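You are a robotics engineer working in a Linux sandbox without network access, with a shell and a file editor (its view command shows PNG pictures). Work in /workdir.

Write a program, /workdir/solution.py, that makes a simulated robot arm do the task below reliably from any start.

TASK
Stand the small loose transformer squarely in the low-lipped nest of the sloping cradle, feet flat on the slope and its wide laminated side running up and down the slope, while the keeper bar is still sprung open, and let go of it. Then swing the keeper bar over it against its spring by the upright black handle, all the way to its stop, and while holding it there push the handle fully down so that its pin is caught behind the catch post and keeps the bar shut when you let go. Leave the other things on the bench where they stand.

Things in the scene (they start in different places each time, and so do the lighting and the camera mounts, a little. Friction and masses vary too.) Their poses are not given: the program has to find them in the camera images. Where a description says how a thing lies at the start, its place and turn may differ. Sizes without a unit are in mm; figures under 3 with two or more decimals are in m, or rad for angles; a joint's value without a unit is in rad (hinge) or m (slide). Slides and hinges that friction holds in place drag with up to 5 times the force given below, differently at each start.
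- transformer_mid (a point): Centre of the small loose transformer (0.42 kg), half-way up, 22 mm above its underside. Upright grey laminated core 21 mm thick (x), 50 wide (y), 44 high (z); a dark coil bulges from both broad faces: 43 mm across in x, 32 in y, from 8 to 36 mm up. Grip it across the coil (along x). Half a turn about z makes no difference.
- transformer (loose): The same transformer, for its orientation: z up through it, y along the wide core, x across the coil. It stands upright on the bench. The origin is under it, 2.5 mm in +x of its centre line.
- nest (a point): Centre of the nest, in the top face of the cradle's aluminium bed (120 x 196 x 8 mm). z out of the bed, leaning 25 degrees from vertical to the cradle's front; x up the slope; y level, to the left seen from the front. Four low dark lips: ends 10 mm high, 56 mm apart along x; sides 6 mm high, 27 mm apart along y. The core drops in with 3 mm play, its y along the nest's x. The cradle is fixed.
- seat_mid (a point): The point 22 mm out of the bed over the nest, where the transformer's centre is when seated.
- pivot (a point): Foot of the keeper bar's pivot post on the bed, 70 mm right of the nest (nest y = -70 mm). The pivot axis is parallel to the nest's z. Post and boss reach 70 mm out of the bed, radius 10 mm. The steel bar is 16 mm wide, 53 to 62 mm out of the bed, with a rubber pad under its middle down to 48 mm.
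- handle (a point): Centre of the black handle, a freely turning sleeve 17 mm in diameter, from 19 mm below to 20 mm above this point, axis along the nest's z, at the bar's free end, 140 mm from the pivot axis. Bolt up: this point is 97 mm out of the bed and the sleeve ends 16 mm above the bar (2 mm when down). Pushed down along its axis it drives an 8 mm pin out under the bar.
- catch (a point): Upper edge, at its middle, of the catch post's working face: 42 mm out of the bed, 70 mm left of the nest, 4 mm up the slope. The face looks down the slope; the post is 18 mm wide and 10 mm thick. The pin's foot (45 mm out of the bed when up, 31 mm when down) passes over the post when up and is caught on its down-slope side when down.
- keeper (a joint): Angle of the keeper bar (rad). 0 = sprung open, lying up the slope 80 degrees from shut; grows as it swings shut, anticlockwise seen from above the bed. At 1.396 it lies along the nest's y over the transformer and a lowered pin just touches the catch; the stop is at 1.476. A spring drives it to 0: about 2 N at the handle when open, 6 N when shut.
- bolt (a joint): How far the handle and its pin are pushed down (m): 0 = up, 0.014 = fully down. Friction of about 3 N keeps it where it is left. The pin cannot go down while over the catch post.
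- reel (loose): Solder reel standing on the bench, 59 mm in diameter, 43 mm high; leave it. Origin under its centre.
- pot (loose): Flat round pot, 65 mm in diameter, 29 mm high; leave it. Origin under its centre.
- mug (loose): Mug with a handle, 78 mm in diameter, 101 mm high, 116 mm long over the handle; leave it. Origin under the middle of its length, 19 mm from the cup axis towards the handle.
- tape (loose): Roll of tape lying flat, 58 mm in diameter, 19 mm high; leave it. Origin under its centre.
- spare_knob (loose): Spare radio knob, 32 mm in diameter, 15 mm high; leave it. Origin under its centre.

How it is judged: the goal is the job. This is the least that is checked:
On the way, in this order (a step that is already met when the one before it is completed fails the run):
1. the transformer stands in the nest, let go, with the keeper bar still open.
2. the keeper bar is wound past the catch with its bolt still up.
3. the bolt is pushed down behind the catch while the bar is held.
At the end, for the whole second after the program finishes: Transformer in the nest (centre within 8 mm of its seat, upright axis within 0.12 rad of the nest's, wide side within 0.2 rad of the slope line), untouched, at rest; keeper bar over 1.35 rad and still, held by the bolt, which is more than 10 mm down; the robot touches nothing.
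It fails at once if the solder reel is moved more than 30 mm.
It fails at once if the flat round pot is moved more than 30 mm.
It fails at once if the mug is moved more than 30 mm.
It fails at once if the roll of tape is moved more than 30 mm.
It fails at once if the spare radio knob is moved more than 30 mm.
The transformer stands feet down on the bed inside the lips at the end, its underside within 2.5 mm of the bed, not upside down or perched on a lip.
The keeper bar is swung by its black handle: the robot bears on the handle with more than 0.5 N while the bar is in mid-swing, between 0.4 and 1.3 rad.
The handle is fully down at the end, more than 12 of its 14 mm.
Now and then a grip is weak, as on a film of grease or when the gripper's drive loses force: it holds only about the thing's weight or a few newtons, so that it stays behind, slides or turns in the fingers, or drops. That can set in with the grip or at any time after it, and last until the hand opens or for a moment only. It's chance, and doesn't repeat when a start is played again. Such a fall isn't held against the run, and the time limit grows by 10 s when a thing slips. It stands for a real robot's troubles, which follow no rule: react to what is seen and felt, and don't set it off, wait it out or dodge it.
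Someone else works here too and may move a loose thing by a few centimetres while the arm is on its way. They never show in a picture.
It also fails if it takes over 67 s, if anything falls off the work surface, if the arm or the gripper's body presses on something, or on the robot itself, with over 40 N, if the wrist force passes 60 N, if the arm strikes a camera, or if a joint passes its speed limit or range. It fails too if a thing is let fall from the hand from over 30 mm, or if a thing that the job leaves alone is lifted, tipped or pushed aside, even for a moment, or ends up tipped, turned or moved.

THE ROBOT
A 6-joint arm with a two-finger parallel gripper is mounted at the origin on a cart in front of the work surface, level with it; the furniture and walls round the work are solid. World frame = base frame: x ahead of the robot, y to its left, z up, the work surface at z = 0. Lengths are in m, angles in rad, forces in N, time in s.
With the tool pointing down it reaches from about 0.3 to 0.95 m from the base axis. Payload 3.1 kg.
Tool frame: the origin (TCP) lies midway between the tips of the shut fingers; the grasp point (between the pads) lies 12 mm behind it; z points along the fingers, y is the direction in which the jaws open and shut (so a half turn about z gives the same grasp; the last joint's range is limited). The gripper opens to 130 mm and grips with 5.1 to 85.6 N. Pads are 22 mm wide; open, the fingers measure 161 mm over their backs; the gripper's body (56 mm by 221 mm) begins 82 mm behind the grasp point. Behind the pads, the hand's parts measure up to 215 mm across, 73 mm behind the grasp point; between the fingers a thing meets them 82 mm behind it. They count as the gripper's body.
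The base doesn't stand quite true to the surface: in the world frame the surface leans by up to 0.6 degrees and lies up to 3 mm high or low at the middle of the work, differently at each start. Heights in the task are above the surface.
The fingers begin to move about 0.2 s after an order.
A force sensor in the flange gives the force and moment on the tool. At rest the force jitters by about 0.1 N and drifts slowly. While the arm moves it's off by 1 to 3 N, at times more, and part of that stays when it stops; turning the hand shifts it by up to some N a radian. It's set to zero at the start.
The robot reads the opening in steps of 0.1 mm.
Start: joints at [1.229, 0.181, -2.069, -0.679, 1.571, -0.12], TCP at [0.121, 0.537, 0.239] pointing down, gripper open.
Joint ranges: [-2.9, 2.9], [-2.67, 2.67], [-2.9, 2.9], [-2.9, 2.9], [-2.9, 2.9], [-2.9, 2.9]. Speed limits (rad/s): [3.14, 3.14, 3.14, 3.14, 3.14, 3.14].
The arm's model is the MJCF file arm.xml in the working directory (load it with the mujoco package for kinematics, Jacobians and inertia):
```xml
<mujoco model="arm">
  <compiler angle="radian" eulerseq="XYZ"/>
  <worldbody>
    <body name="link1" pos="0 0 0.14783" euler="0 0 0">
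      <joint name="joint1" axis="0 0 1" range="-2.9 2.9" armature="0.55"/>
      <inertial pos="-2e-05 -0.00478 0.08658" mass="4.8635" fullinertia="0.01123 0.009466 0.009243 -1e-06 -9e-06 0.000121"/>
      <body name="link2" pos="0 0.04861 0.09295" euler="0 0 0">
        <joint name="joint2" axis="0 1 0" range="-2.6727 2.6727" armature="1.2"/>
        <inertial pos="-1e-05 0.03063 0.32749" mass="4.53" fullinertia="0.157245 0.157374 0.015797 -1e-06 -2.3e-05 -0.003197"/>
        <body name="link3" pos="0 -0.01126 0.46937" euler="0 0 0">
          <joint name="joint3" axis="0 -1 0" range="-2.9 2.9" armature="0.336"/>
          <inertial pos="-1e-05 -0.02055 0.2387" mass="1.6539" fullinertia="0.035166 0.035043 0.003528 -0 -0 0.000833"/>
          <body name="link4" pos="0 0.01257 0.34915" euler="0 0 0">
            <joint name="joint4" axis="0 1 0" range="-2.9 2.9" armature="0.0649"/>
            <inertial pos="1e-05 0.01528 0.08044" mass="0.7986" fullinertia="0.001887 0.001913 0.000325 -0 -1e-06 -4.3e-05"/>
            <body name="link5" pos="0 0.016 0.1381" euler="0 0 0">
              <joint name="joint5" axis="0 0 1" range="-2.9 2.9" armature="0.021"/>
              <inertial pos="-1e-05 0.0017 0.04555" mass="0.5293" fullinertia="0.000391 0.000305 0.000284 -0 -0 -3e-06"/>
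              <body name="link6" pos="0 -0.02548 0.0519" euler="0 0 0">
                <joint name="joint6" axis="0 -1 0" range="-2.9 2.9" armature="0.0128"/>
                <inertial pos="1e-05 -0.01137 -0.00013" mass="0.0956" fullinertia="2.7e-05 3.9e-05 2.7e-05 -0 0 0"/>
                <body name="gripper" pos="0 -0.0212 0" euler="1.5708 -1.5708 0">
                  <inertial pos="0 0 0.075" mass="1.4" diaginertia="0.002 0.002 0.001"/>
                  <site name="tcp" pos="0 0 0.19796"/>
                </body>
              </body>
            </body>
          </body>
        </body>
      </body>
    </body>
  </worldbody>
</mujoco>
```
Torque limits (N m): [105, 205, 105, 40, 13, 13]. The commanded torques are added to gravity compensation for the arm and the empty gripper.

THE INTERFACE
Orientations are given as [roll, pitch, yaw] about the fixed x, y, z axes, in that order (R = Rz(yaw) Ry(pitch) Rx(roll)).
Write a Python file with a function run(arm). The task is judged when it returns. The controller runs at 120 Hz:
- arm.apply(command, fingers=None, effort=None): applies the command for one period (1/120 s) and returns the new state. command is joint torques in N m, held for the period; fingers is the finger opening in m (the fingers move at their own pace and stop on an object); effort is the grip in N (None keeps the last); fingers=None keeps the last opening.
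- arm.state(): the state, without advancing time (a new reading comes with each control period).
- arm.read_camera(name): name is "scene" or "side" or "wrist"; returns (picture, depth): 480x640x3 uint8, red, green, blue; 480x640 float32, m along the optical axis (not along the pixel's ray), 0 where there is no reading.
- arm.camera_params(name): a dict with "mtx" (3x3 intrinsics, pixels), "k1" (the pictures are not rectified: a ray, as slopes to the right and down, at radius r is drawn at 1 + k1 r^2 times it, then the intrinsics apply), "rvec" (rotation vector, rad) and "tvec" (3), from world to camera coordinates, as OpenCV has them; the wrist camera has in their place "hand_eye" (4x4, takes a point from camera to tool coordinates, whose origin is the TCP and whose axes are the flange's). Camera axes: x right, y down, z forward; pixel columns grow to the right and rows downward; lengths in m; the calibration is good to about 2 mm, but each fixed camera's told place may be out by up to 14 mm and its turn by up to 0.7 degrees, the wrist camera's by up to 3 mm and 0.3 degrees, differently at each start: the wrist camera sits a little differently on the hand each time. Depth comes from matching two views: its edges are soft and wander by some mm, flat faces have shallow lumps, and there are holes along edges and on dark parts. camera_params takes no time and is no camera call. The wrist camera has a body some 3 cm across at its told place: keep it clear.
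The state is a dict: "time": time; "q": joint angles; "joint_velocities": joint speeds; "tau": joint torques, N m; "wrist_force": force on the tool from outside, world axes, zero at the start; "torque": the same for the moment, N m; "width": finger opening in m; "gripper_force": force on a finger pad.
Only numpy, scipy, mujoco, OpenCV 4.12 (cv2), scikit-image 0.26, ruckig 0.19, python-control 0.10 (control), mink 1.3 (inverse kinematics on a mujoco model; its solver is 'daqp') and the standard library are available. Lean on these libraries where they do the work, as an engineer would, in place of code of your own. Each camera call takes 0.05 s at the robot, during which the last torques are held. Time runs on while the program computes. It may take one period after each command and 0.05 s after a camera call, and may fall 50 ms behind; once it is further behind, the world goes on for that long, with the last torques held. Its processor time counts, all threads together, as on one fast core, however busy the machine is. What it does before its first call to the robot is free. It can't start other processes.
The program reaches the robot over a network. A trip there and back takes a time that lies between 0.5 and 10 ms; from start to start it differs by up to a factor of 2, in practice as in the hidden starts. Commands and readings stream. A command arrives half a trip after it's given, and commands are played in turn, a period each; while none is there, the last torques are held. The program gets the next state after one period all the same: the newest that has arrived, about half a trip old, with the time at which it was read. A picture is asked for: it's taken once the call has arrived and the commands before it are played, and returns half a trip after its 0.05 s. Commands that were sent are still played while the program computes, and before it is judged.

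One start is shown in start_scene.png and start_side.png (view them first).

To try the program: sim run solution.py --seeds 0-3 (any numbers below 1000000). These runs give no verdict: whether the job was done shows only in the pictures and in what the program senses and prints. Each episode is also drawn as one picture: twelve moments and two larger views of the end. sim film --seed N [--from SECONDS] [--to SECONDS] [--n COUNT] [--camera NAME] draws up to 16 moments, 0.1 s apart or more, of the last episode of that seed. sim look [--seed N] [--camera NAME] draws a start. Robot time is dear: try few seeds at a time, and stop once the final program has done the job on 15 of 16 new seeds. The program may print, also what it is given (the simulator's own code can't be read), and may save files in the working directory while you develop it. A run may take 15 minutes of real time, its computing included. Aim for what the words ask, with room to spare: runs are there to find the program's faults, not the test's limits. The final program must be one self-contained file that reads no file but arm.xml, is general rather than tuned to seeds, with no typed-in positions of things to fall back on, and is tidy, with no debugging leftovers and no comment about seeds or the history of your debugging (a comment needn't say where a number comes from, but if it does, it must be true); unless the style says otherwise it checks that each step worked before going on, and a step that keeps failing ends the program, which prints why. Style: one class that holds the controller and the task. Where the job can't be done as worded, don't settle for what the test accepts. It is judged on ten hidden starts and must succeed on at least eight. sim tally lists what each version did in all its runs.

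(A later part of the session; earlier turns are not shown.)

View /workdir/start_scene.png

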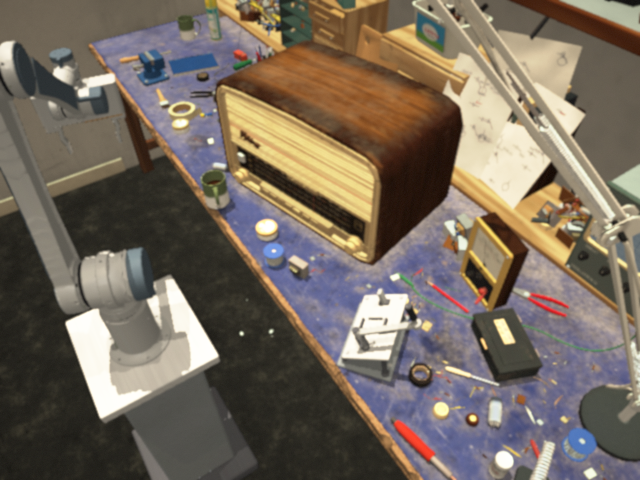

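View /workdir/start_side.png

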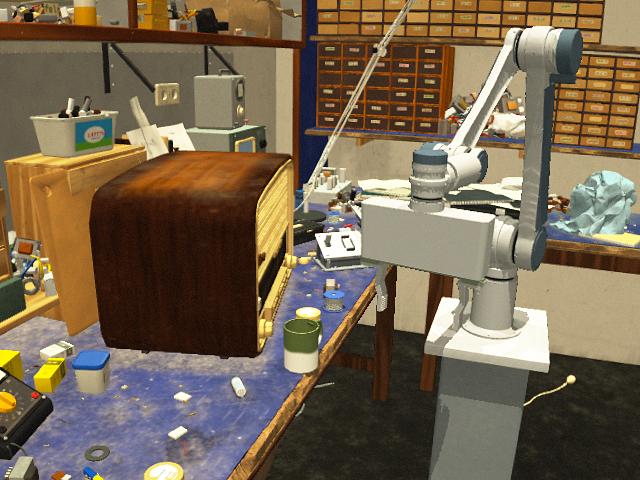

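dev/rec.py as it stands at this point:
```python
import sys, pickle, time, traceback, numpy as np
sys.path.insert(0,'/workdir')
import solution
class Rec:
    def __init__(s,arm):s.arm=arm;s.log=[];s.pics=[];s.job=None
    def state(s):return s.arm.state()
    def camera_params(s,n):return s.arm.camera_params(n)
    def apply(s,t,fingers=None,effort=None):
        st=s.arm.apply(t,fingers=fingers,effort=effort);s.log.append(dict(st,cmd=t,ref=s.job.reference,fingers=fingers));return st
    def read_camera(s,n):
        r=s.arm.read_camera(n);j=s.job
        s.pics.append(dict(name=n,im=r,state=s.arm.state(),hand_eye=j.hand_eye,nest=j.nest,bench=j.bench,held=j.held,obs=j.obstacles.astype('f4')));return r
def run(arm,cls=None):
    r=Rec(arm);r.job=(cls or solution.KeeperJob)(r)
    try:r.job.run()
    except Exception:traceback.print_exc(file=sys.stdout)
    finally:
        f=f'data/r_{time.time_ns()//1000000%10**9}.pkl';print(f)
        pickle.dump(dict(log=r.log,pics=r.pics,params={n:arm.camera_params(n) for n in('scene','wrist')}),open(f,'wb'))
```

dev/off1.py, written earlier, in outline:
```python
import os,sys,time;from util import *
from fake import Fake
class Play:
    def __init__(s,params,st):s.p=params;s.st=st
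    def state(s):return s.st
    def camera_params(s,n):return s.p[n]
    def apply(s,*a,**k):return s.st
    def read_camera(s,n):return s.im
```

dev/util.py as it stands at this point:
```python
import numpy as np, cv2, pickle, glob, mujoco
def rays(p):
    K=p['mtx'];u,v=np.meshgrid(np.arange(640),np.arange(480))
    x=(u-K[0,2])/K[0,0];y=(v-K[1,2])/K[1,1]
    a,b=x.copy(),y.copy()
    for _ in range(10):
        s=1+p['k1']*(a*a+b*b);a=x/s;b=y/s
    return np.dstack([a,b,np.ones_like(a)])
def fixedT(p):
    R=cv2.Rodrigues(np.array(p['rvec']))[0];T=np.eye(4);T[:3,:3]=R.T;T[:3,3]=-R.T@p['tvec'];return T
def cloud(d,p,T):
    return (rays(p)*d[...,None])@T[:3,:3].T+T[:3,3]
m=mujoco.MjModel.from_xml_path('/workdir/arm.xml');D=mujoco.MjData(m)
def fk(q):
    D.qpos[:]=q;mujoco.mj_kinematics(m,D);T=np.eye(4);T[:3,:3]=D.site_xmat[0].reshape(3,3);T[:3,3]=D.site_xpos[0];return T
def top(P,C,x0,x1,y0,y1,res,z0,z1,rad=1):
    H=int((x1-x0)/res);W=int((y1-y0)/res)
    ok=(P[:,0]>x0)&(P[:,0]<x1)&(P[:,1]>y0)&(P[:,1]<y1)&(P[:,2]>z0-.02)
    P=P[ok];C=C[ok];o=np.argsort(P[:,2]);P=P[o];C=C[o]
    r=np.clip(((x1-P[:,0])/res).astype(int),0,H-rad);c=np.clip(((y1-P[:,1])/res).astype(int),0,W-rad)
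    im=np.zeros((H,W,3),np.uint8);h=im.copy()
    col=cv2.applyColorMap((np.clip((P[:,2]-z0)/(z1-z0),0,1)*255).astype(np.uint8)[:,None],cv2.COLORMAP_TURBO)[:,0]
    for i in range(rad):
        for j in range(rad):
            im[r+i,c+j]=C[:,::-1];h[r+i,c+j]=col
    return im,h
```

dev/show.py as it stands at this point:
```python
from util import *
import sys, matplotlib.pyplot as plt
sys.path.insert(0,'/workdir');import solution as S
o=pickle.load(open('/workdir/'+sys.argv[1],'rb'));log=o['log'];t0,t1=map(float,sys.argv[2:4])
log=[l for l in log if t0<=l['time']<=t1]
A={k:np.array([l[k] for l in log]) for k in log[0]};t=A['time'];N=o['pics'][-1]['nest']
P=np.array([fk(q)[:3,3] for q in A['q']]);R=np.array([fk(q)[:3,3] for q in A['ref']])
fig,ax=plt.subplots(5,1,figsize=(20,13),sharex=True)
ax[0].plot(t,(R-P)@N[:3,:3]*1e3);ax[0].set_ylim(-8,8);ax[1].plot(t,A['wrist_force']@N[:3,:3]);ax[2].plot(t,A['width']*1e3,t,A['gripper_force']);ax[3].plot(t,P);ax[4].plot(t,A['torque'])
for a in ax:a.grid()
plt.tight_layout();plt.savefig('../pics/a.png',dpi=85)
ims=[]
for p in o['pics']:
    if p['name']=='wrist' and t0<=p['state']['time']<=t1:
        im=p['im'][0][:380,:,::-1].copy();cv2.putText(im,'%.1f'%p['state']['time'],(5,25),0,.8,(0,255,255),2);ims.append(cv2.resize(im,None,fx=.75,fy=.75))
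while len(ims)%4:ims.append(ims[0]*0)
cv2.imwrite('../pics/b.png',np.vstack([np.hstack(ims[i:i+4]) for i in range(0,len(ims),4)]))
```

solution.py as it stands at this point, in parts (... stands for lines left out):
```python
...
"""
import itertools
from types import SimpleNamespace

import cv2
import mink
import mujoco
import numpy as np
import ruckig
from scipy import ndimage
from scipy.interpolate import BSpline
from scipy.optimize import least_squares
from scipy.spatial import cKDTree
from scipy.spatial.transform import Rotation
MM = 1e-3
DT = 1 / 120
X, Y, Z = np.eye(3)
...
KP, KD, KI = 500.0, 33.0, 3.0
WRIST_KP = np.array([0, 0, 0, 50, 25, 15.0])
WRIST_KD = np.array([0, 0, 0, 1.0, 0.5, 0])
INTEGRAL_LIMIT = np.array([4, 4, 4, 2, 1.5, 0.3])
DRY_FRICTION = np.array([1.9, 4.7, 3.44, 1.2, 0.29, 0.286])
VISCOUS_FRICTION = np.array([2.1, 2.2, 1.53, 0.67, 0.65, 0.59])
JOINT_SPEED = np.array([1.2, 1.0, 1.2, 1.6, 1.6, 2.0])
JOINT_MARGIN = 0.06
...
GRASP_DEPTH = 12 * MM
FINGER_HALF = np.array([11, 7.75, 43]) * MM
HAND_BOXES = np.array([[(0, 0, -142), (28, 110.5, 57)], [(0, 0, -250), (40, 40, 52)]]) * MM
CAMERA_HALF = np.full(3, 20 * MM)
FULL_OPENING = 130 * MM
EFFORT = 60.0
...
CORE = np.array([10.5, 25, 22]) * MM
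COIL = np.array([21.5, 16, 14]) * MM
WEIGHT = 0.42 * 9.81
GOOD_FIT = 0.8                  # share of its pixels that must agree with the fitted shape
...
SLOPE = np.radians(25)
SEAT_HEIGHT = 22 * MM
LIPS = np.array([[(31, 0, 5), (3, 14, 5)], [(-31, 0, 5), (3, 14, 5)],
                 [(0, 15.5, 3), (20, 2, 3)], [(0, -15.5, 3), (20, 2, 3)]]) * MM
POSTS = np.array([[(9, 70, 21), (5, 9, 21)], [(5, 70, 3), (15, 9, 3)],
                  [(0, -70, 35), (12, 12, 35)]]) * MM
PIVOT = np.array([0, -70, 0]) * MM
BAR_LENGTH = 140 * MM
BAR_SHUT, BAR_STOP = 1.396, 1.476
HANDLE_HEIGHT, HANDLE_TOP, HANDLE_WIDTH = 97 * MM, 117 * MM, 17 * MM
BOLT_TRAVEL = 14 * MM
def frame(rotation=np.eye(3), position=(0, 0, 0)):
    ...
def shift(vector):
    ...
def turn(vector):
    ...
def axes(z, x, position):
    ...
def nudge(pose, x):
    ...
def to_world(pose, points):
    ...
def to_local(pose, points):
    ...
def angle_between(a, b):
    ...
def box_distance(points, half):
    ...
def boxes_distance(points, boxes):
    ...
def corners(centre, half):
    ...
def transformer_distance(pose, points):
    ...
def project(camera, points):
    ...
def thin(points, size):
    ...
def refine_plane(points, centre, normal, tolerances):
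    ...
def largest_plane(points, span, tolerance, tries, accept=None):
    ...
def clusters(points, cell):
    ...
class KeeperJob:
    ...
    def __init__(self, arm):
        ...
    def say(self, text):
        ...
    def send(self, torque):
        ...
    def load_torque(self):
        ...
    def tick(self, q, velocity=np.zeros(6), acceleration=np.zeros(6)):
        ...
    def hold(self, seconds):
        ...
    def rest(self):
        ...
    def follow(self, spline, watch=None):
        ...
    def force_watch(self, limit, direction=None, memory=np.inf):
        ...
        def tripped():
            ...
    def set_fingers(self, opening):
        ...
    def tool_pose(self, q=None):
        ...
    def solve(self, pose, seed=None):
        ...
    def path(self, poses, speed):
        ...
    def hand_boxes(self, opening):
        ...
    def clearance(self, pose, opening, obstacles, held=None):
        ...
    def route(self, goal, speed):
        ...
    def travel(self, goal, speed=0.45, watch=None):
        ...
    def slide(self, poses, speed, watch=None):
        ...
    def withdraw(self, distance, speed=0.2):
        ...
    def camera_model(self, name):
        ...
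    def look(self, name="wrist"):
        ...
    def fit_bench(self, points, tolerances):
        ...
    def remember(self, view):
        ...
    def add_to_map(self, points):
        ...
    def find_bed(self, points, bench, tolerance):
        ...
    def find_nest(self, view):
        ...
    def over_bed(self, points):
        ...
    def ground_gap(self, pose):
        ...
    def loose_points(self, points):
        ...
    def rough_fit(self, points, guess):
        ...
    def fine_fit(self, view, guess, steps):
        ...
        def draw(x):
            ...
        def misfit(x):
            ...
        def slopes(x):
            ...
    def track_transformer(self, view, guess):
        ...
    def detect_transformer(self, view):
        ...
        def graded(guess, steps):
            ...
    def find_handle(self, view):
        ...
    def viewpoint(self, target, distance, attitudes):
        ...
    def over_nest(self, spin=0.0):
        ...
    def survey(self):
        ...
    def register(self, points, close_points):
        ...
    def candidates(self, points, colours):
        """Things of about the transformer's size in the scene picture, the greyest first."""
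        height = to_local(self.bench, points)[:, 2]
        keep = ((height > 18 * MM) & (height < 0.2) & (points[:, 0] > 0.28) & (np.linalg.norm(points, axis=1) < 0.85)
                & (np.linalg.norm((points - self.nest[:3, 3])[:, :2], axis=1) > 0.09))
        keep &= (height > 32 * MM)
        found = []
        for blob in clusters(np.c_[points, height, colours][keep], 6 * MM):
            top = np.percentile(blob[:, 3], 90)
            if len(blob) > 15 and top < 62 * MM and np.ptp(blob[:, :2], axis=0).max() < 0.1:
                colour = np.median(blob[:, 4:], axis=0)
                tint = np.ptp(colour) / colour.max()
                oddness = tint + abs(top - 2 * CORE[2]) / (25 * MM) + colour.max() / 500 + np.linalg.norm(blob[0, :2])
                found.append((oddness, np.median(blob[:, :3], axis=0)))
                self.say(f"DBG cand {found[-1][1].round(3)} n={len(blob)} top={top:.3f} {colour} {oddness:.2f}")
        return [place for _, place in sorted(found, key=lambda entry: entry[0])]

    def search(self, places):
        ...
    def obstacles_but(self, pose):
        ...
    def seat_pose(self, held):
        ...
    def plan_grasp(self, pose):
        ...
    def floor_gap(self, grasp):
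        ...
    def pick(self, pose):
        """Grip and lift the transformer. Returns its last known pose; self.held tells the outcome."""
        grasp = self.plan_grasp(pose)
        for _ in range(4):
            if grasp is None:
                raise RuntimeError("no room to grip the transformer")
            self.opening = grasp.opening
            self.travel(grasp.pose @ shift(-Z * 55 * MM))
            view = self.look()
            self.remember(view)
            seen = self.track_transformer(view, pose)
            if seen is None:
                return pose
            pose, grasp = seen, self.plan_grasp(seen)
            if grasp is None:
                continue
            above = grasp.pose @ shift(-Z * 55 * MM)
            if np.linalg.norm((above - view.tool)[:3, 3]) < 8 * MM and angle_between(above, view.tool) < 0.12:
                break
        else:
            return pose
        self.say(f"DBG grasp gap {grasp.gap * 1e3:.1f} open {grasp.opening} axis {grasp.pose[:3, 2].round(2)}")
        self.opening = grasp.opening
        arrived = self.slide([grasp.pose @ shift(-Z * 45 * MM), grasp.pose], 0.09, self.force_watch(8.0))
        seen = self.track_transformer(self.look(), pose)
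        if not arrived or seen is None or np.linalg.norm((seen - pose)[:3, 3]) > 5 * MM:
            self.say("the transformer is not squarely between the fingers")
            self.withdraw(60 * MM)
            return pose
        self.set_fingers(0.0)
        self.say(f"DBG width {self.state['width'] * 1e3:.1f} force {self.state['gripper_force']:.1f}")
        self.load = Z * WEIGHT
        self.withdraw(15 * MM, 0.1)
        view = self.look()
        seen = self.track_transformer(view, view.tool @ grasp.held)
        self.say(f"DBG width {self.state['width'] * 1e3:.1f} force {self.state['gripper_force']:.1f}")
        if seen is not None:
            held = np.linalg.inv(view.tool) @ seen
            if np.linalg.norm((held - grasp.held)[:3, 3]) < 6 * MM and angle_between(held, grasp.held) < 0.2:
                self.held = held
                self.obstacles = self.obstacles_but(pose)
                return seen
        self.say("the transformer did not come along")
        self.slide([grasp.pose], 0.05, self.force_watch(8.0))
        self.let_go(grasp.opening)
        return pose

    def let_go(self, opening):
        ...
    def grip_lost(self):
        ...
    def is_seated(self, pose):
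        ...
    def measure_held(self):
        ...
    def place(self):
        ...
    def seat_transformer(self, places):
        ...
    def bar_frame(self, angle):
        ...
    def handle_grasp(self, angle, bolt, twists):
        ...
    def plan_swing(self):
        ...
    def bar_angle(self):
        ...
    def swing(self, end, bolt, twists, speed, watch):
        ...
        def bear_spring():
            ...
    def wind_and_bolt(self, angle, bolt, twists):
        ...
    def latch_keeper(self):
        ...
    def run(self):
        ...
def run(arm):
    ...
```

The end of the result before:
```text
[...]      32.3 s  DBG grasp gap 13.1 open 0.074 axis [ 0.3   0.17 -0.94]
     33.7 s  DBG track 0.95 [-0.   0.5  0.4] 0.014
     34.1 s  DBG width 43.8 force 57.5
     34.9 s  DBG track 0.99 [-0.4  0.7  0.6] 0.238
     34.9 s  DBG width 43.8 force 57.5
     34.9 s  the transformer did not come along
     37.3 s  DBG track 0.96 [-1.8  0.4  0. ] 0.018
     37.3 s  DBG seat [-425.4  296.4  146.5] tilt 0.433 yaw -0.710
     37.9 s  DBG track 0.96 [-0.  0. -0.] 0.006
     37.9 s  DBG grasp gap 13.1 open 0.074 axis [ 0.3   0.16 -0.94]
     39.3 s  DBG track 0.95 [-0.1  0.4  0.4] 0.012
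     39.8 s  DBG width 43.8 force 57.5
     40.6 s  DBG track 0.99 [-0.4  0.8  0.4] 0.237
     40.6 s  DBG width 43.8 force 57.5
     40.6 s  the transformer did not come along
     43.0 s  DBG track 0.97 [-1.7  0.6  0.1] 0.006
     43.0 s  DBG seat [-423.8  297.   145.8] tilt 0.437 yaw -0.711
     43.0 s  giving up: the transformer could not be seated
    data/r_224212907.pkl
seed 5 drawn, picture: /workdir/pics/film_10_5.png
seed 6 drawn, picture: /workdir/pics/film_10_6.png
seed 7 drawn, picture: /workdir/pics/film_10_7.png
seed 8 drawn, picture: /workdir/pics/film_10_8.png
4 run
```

```bash
cd /workdir; python - <<'E'
s=open('solution.py').read()
s=s.replace("and angle_between(held, grasp.held) < 0.2:","and abs((held @ grasp.held.T)[2, 0]) < 0.12:".replace("(held @ grasp.held.T)","(held[:3, :3] @ grasp.held[:3, :3].T)"))
s=s.replace("& (np.linalg.norm((points - self.nest[:3, 3])[:, :2], axis=1) > 0.09))","& ~self.over_bed(points))")
open('solution.py','w').write(s)
s=open('dev/rec.py').read()
s=s.replace("im=r,","im=(cv2.imencode('.jpg',r[0])[1],cv2.imencode('.png',np.clip(r[1]*2e4,0,65535).astype('u2'))[1]),").replace("numpy as np","numpy as np, cv2")
s=s.replace("im=(cv2.imencode('.jpg',r[0])[1],cv2.imencode('.png',np.clip(r[1]*2e4,0,65535).astype('u2'))[1]),","im=(cv2.imencode('.jpg',r[0])[1],np.clip(r[1]*2e4+.5,0,65535).astype('u2')),")
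open('dev/rec.py','w').write(s)
open('dev/util.py','a').write('''
def load(f):
    o=pickle.load(open('/workdir/data/r_%s.pkl'%f,'rb'))
    for p in o['pics']:
        if p['im'][1].dtype!=np.float32:p['im']=(cv2.imdecode(p['im'][0],1),p['im'][1].astype('f4')/2e4)
    return o
''')
s=open('dev/show.py').read().replace("pickle.load(open('/workdir/'+sys.argv[1],'rb'))","load(sys.argv[1])");open('dev/show.py','w').write(s)
E
sim run dev/rec.py --seeds 8-13 | grep -v 'hyp\|DBG swing\|cand\|DBG handle\|drawn\|scene shift'
```

```text
seed 8: ran (28.52 s, 1.24 s of it while the program computed)
  peaks (forces smoothed over 0.04 s; joint_speed as a share of its limit): {'wrist_N': 23.09, 'joint_speed': 0.64}; upsets: ['transformer was moved 16 mm at 6.9 s']
  printed:
      4.5 s  nest at [ 0.4713 -0.3262  0.069 ]; camera offset [1.8 1.6 0. ] mm
      6.4 s  transformer at [0.4277 0.203  0.0212], tilt 0.02
      7.7 s  DBG track 0.97 [ -6.4 -14.3   1. ] 0.042
      8.5 s  DBG track 0.96 [ 0.  -0.1 -0.1] 0.013
      8.5 s  DBG grasp gap 12.6 open 0.074 axis [ 0.24 -0.05 -0.97]
      9.9 s  DBG track 0.95 [0.1 0.7 0.3] 0.008
     10.3 s  DBG width 44.3 force 57.4
     11.1 s  DBG track 0.99 [-0.5  0.7  0.3] 0.243
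     11.1 s  DBG width 44.3 force 57.3
     14.0 s  DBG track 0.99 [ 0.  -0.1 -0. ] 0.004
     16.0 s  DBG track 0.99 [ 0.   0.1 -0. ] 0.007
     16.0 s  DBG seat [ 0.8 -0.2 23.9] tilt 0.005 yaw -0.004
     17.5 s  DBG track 0.96 [ 1.  -0.8 -0.4] 0.025
     17.5 s  DBG seat [-0.  -1.2 23.5] tilt 0.007 yaw 0.021
     17.5 s  the transformer stands in the nest
     18.6 s  keeper at -0.000 rad, bolt 0.0 mm down
     20.2 s  DBG width 15.5 force 60.0
     23.2 s  DBG stop True at 1.485 (np.float64(1.4864739748708804), np.float64(0.12095571818096545))
     24.7 s  DBG pushed (np.float64(1.4807977612855812), np.float64(0.10693099692322815)) 1.479
     27.1 s  keeper at 1.391 rad, bolt 13.6 mm down
     27.1 s  done
    data/r_224301520.pkl
seed 9: ran (27.32 s, 1.04 s of it while the program computed)
  peaks (forces smoothed over 0.04 s; joint_speed as a share of its limit): {'wrist_N': 24.04, 'joint_speed': 0.64}; upsets: ['transformer was moved 22 mm at 5.8 s']
  printed:
      4.1 s  nest at [ 0.5198 -0.3079  0.0705]; camera offset [ 0.7 -0.8  0. ] mm
      5.4 s  transformer at [ 0.4154 -0.1265  0.0234], tilt 0.01
      6.7 s  DBG track 0.98 [ 7.2 20.6  0.4] 0.029
      7.3 s  DBG track 0.98 [-0.3 -0.  -0.2] 0.024
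      7.3 s  DBG grasp gap 14.6 open 0.074 axis [-0.02 -0.   -1.  ]
      8.6 s  DBG track 0.93 [-0.2  0.5  0. ] 0.018
      9.1 s  DBG width 41.8 force 59.8
      9.8 s  DBG track 0.98 [-0.5  1.2 -0.1] 0.016
      9.8 s  DBG width 41.8 force 60.0
     11.8 s  DBG track 0.98 [-0.  -0.1  0. ] 0.010
     13.9 s  DBG track 0.98 [ 0.  -0.3  0.1] 0.015
     13.9 s  DBG seat [ 0.4 -0.1 22.9] tilt 0.009 yaw -0.013
     15.4 s  DBG track 0.97 [ 0.6 -0.4 -0.2] 0.008
     15.4 s  DBG seat [ 0.  -0.7 22.7] tilt 0.005 yaw -0.012
     15.4 s  the transformer stands in the nest
     17.4 s  keeper at -0.013 rad, bolt 0.0 mm down
     19.0 s  DBG width 15.6 force 60.0
     22.0 s  DBG stop True at 1.482 (np.float64(1.4823647797113493), np.float64(0.11980682663065581))
     23.5 s  DBG pushed (np.float64(1.4737138973586272), np.float64(0.1057334491026545)) 1.472
     25.9 s  keeper at 1.388 rad, bolt 13.8 mm down
     25.9 s  done
    data/r_224299055.pkl
seed 10: ran (7.97 s, 0.78 s of it while the program computed)
  peaks (forces smoothed over 0.04 s; joint_speed as a share of its limit): {'wrist_N': 4.83, 'joint_speed': 0.68}
  printed:
      4.6 s  nest at [ 0.4984 -0.3518  0.07  ]; camera offset [2.7 3.  0. ] mm
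      6.4 s  transformer at [0.4551 0.1927 0.0251], tilt 0.02
      6.4 s  giving up: no room to grip the transformer
    data/r_224264484.pkl
seed 11: ran (25.8 s, 1.04 s of it while the program computed)
  peaks (forces smoothed over 0.04 s; joint_speed as a share of its limit): {'wrist_N': 22.11, 'joint_speed': 0.64}
  printed:
      4.3 s  nest at [ 0.4611 -0.3552  0.0668]; camera offset [ 3.7 -0.8  0. ] mm
      5.6 s  transformer at [ 0.445  -0.1347  0.0187], tilt 0.01
      6.8 s  DBG track 0.97 [-0.5  0.9  0.2] 0.022
      6.8 s  DBG grasp gap 14.8 open 0.074 axis [-0.02  0.01 -1.  ]
      8.1 s  DBG track 0.95 [-0.2  0.9 -0.1] 0.008
      8.6 s  DBG width 41.8 force 59.7
      9.4 s  DBG track 0.99 [-0.6  1.4  0.1] 0.022
      9.4 s  DBG width 41.8 force 59.6
     11.4 s  DBG track 0.98 [-0.  -0.1  0. ] 0.011
     13.4 s  DBG track 0.97 [-0.1  0.1 -0. ] 0.003
     13.4 s  DBG seat [ 0.5  0.6 23. ] tilt 0.001 yaw -0.001
     14.9 s  DBG track 0.97 [ 0.8 -1.3 -0.1] 0.027
     14.9 s  DBG seat [-0.8 -0.2 22.9] tilt 0.019 yaw 0.018
     14.9 s  the transformer stands in the nest
     16.0 s  keeper at -0.002 rad, bolt 0.0 mm down
     17.6 s  DBG width 15.5 force 60.0
     20.5 s  DBG stop True at 1.485 (np.float64(1.4858555932307045), np.float64(0.12025189931380184))
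     21.9 s  DBG pushed (np.float64(1.4783969066417733), np.float64(0.10622667659171162)) 1.477
     24.4 s  keeper at 1.395 rad, bolt 13.6 mm down
     24.4 s  done
    data/r_224293008.pkl
seed 12: ran (27.88 s, 1.09 s of it while the program computed)
  peaks (forces smoothed over 0.04 s; joint_speed as a share of its limit): {'wrist_N': 28.07, 'joint_speed': 0.64}
  printed:
      4.5 s  nest at [ 0.4667 -0.3277  0.073 ]; camera offset [0.4 1.5 0. ] mm
      7.4 s  transformer at [0.4375 0.011  0.024 ], tilt 0.01
      8.7 s  DBG track 0.96 [-0.1  0.4  0.6] 0.023
      8.7 s  DBG grasp gap 14.7 open 0.074 axis [-0.01 -0.   -1.  ]
     10.0 s  DBG track 0.93 [0.3 0.4 0.1] 0.023
     10.4 s  DBG width 41.8 force 59.9
     11.2 s  DBG track 0.97 [0.4 0.7 0.2] 0.014
     11.2 s  DBG width 41.8 force 59.9
     13.5 s  DBG track 0.97 [-0.1 -0.  -0. ] 0.011
     15.5 s  DBG track 0.98 [ 0.1 -0.1  0. ] 0.002
     15.5 s  DBG seat [ 0.3  0.3 24.1] tilt 0.003 yaw -0.001
     17.0 s  DBG track 0.96 [ 0.  -0.7 -0.6] 0.022
     17.0 s  DBG seat [-0.4  0.2 23.5] tilt 0.021 yaw 0.010
     17.0 s  the transformer stands in the nest
     18.1 s  keeper at -0.001 rad, bolt 0.0 mm down
     19.7 s  DBG width 15.5 force 60.0
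     22.6 s  DBG stop True at 1.489 (np.float64(1.4871714701645806), np.float64(0.12029998684408061))
     24.1 s  DBG pushed (np.float64(1.483923423982747), np.float64(0.10642215905561928)) 1.483
     26.5 s  keeper at 1.390 rad, bolt 14.2 mm down
     26.5 s  done
    data/r_224307555.pkl
seed 13: ran (19.15 s, 1.17 s of it while the program computed)
  peaks (forces smoothed over 0.04 s; joint_speed as a share of its limit): {'wrist_N': 6.04, 'joint_speed': 0.67}; upsets: ['transformer was moved 32 mm at 1.8 s']
  printed:
      4.6 s  nest at [ 0.486  -0.277   0.0712]; camera offset [-0.  -1.7  0. ] mm
      5.9 s  transformer at [ 0.4028 -0.038   0.0257], tilt 0.02
      7.4 s  DBG track 0.96 [-1.3 -0.6 -0.4] 0.021
      7.4 s  DBG grasp gap 6.9 open 0.074 axis [ 0.06 -0.34 -0.94]
      8.7 s  DBG track 0.63 [-2.   6.1 -0.4] 0.259
      8.7 s  the transformer is not squarely between the fingers
      9.7 s  DBG track 0.96 [-0.2 -0.2  0.1] 0.007
      9.7 s  DBG seat [-247.2   23.4   64. ] tilt 0.443 yaw -0.772
     10.3 s  DBG track 0.96 [ 0.1  0.1 -0. ] 0.008
     10.3 s  DBG grasp gap 6.8 open 0.074 axis [ 0.06 -0.34 -0.94]
     11.7 s  DBG track 0.81 [-0.2  4.4 -0.2] 0.044
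     12.1 s  DBG width 43.4 force 57.6
     12.9 s  DBG track 0.97 [-0.1  1.3 -0.1] 0.251
     12.9 s  DBG width 43.4 force 57.6
     15.1 s  DBG track 0.99 [-0.1 -0.7 -0.1] 0.010
     17.2 s  DBG track 0.99 [0.  0.1 0. ] 0.004
     17.2 s  DBG seat [ 0.8  0.3 22.5] tilt 0.003 yaw -0.003
     17.8 s  giving up: cannot reach [ 0.456 -0.243  0.137]
    data/r_224326752.pkl
6 run
```

```bash
cd /workdir/dev; python show.py 224326752 0 30; cp ../pics/b.png ../pics/c.png; cat > v7.py <<'E'
from util import *
import matplotlib.pyplot as plt
fig,ax=plt.subplots(2,3,figsize=(20,13))
for k,(f,i,c) in enumerate([('224264484',-1,(.455,.193)),('224326752',5,(.403,-.038)),('224301520',6,(.42,.218))]):
    o=load(f);p=o['pics'][i];P=p['obs']
    if k==0:P=np.vstack([P,cloud(p['im'][1],o['params']['wrist'],fk(p['state']['q'])@p['hand_eye'])[p['im'][1]>.22][::7]])
    P=P[(abs(P[:,0]-c[0])<.2)&(abs(P[:,1]-c[1])<.2)&(P[:,2]<.3)&(P[:,2]>.005)];P=P[np.argsort(P[:,2])]
    ax[0,k].scatter(-P[:,1],P[:,0],c=P[:,2],s=6,cmap='turbo',vmin=0,vmax=.3);ax[0,k].set_aspect('equal');ax[0,k].grid()
    Q=P[abs(P[:,1]-c[1])<.08];ax[1,k].plot(Q[:,0]+.235*(Q[:,1]-c[1]),Q[:,2],'.',ms=2);ax[1,k].set_aspect('equal');ax[1,k].grid()
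    print(o['log'][-1]['q'])
plt.tight_layout();plt.savefig('../pics/a.png',dpi=85)
E
python v7.py
```

View /workdir/pics/a.png

View /workdir/pics/c.png

```text
[ 0.26095052  0.01883889 -2.63876116 -1.32749448  1.50907119 -1.31760184]
[-0.57273045  1.0985062  -2.54268374 -2.7956884   1.44662258  0.43658067]
[-0.48226557  0.39664311 -2.4566146  -1.67455151  1.38387271 -1.16260055]
```

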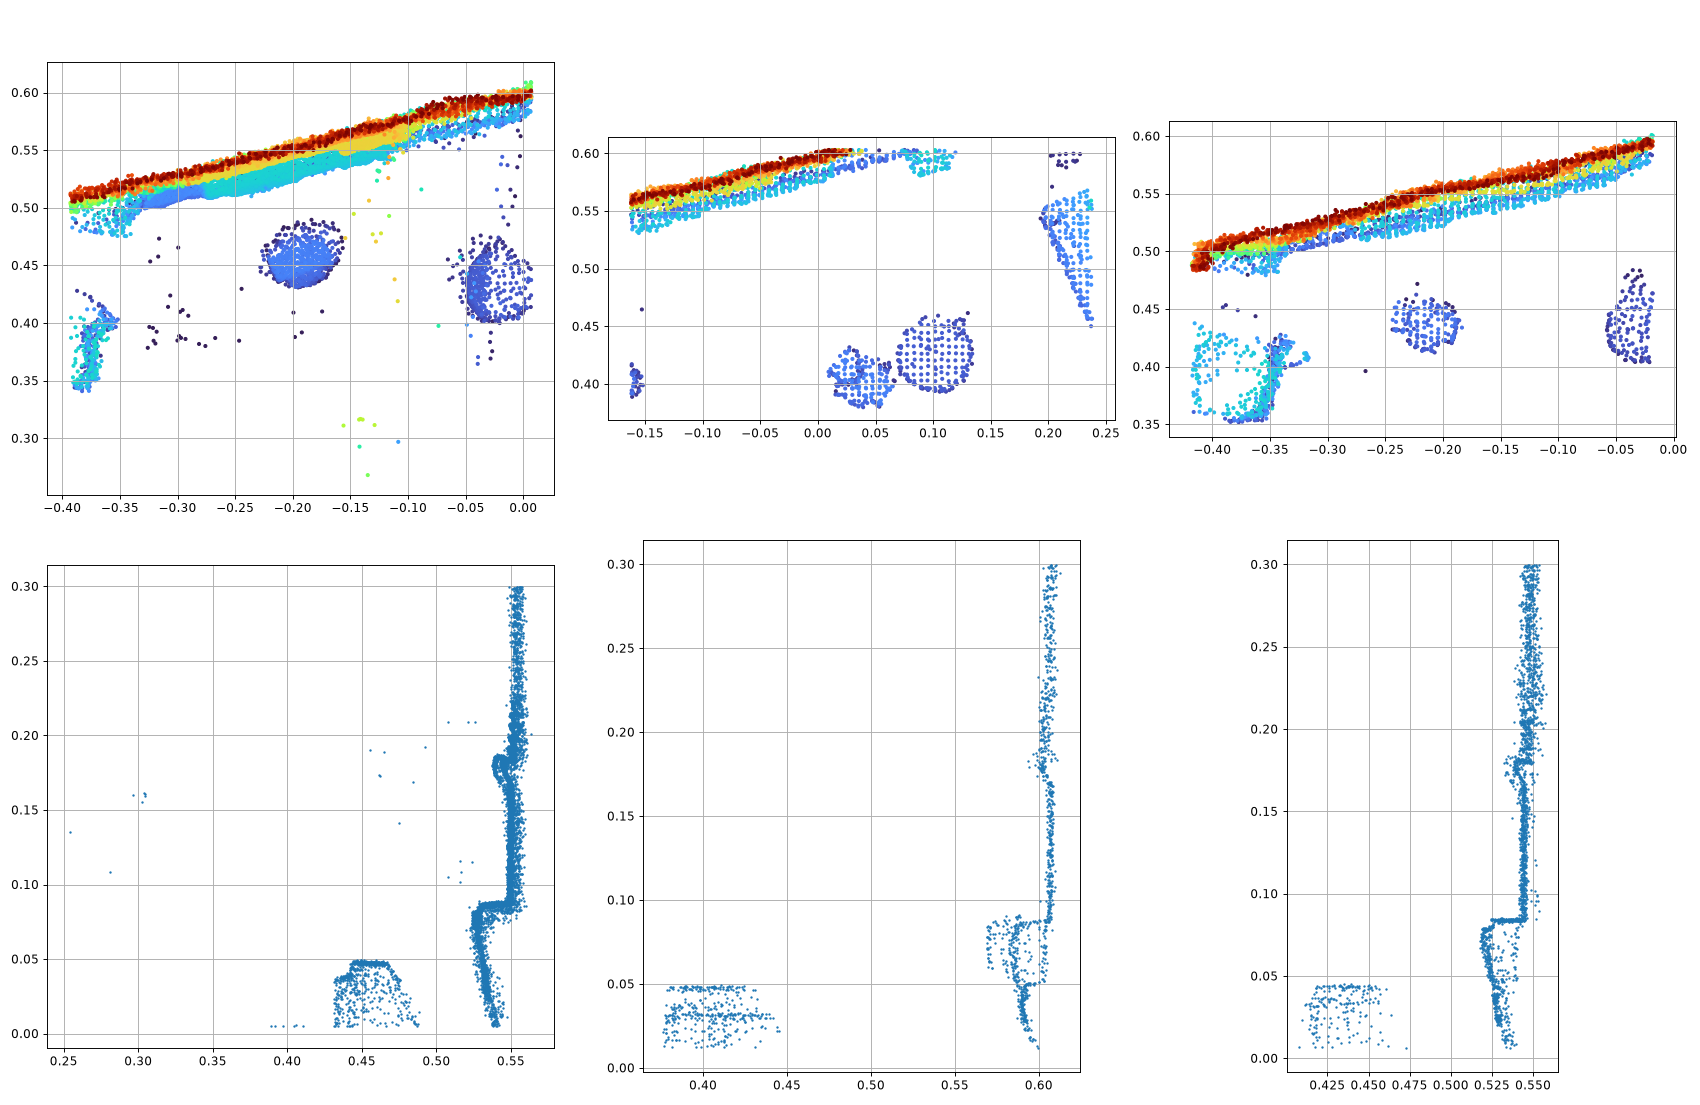

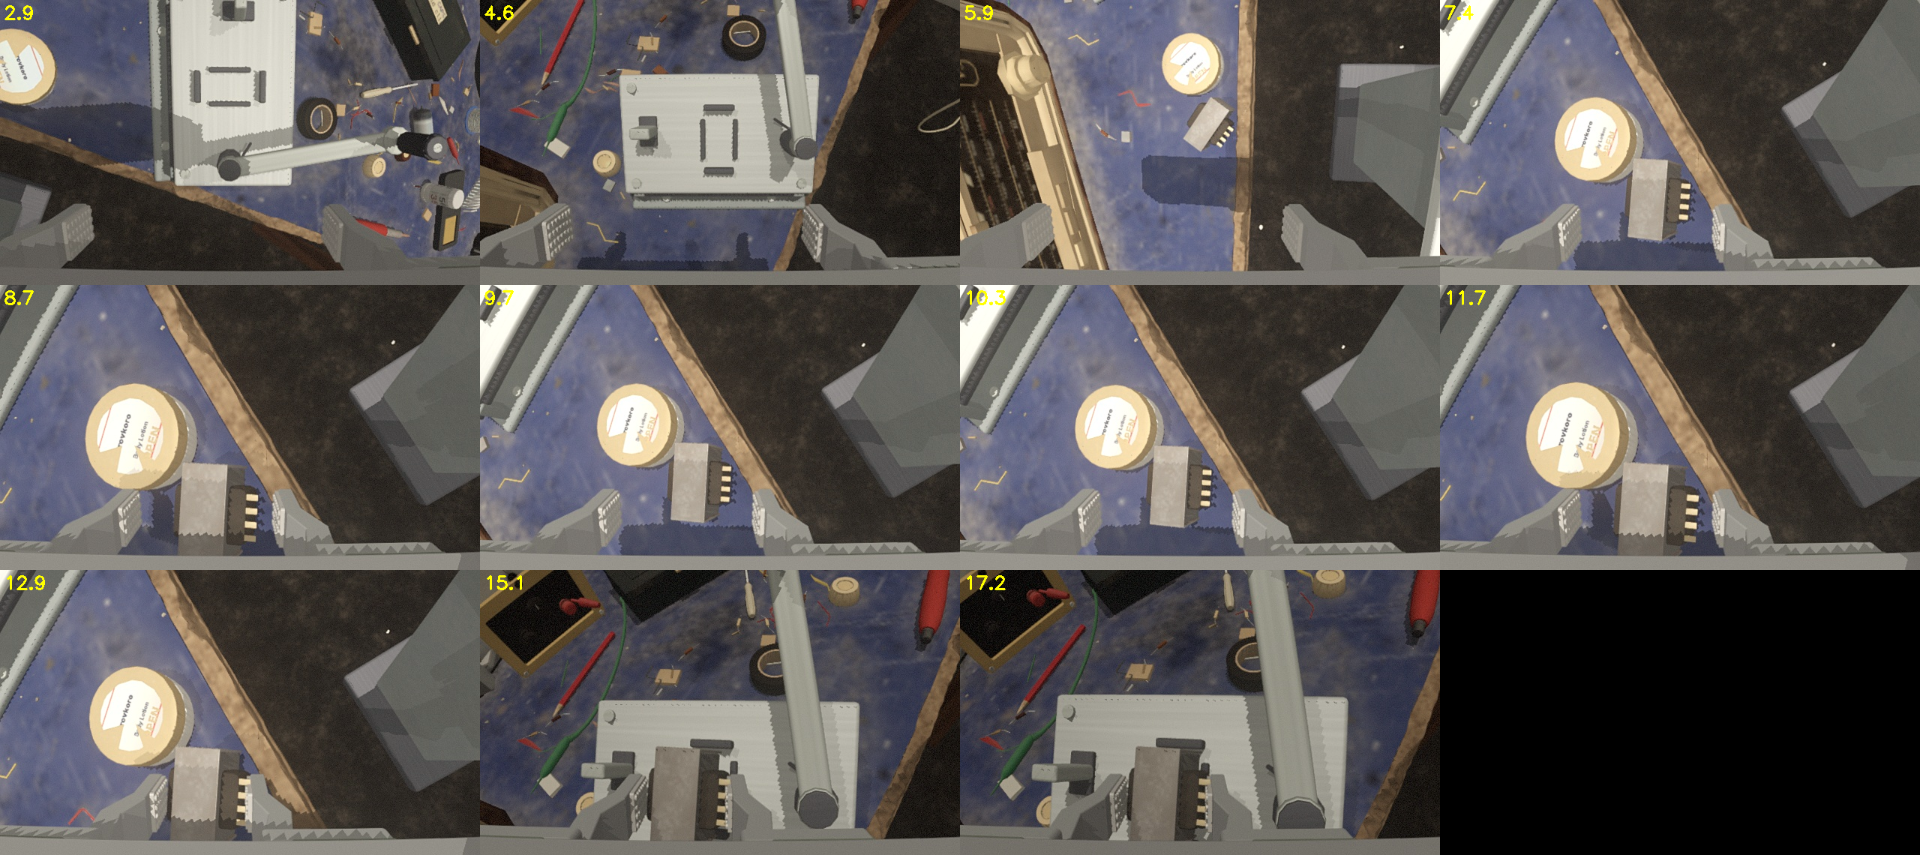

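```bash
cd /workdir/dev; cat > replay.py <<'E'
import os,sys,time;from util import *
os.chdir('/workdir');sys.path.insert(0,'.');import solution as S
from off1 import Play
def setup(o,i):
    p=o['pics'][i];a=Play(o['params'],p['state']);j=S.KeeperJob(a);a.im=p['im']
    j.hand_eye,j.nest,j.bench,j.held,j.obstacles=p['hand_eye'],p['nest'],p['bench'],p['held'],p['obs'].astype(float)
    return j,j.look(p['name'])
E
cat > v8.py <<'E'
from replay import *
import matplotlib.pyplot as plt
fig,ax=plt.subplots(3,3,figsize=(18,15))
for k,(f,i) in enumerate([('224326752',4),('224293008',4),('224301520',5)]):
    j,v=setup(load(f),i);T=j.detect_transformer(v)
    P=S.to_world(v.pose,(v.camera.rays*v.depth[...,None]).reshape(-1,3));C=j.arm.im[0].reshape(-1,3)
    L=S.to_local(T,P);ok=(abs(L)<.036).all(1);L=L[ok]*1e3;C=C[ok]/255
    ax[k,0].scatter(L[:,0],L[:,1],c=C,s=10);ax[k,1].scatter(L[:,0],L[:,1],c=L[:,2],s=10,cmap='turbo',vmin=-5,vmax=20);m_=abs(L[:,1])<12;ax[k,2].scatter(L[m_,0],L[m_,2],c=C[m_]*.8,s=4)
for a in ax.flat:a.set_aspect('equal');a.grid()
plt.tight_layout();plt.savefig('pics/a.png',dpi=80)
E
python v8.py
```

View /workdir/pics/a.png

```text
  7.4 s  DBG   hyp 0.97 1.1 [ 0.4043 -0.0381  0.0253] [0.01 0.   1.  ]
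  7.4 s  DBG   hyp 0.81 -5.0 [ 0.4039 -0.0381  0.0225] [0.03 1.   0.  ]
  7.4 s  DBG   hyp 0.50 4.5 [ 0.4055 -0.0389  0.0272] [-1. -0.  0.]
  6.8 s  DBG   hyp 0.97 1.7 [ 0.4451 -0.1357  0.0189] [0.02 0.   1.  ]
  6.8 s  DBG   hyp 0.87 -4.1 [ 0.444  -0.1374  0.0162] [ 0.03  1.   -0.  ]
  6.8 s  DBG   hyp 0.52 4.0 [ 0.445  -0.136   0.0209] [-1.   -0.04 -0.07]
  8.5 s  DBG   hyp 0.93 3.4 [0.4374 0.2154 0.0221] [ 0.01 -0.    1.  ]
  8.5 s  DBG   hyp 0.86 -2.5 [0.4368 0.2138 0.0194] [0.03 1.   0.  ]
  8.5 s  DBG   hyp 0.50 5.8 [0.4384 0.2147 0.0237] [-1.   -0.03  0.03]
```

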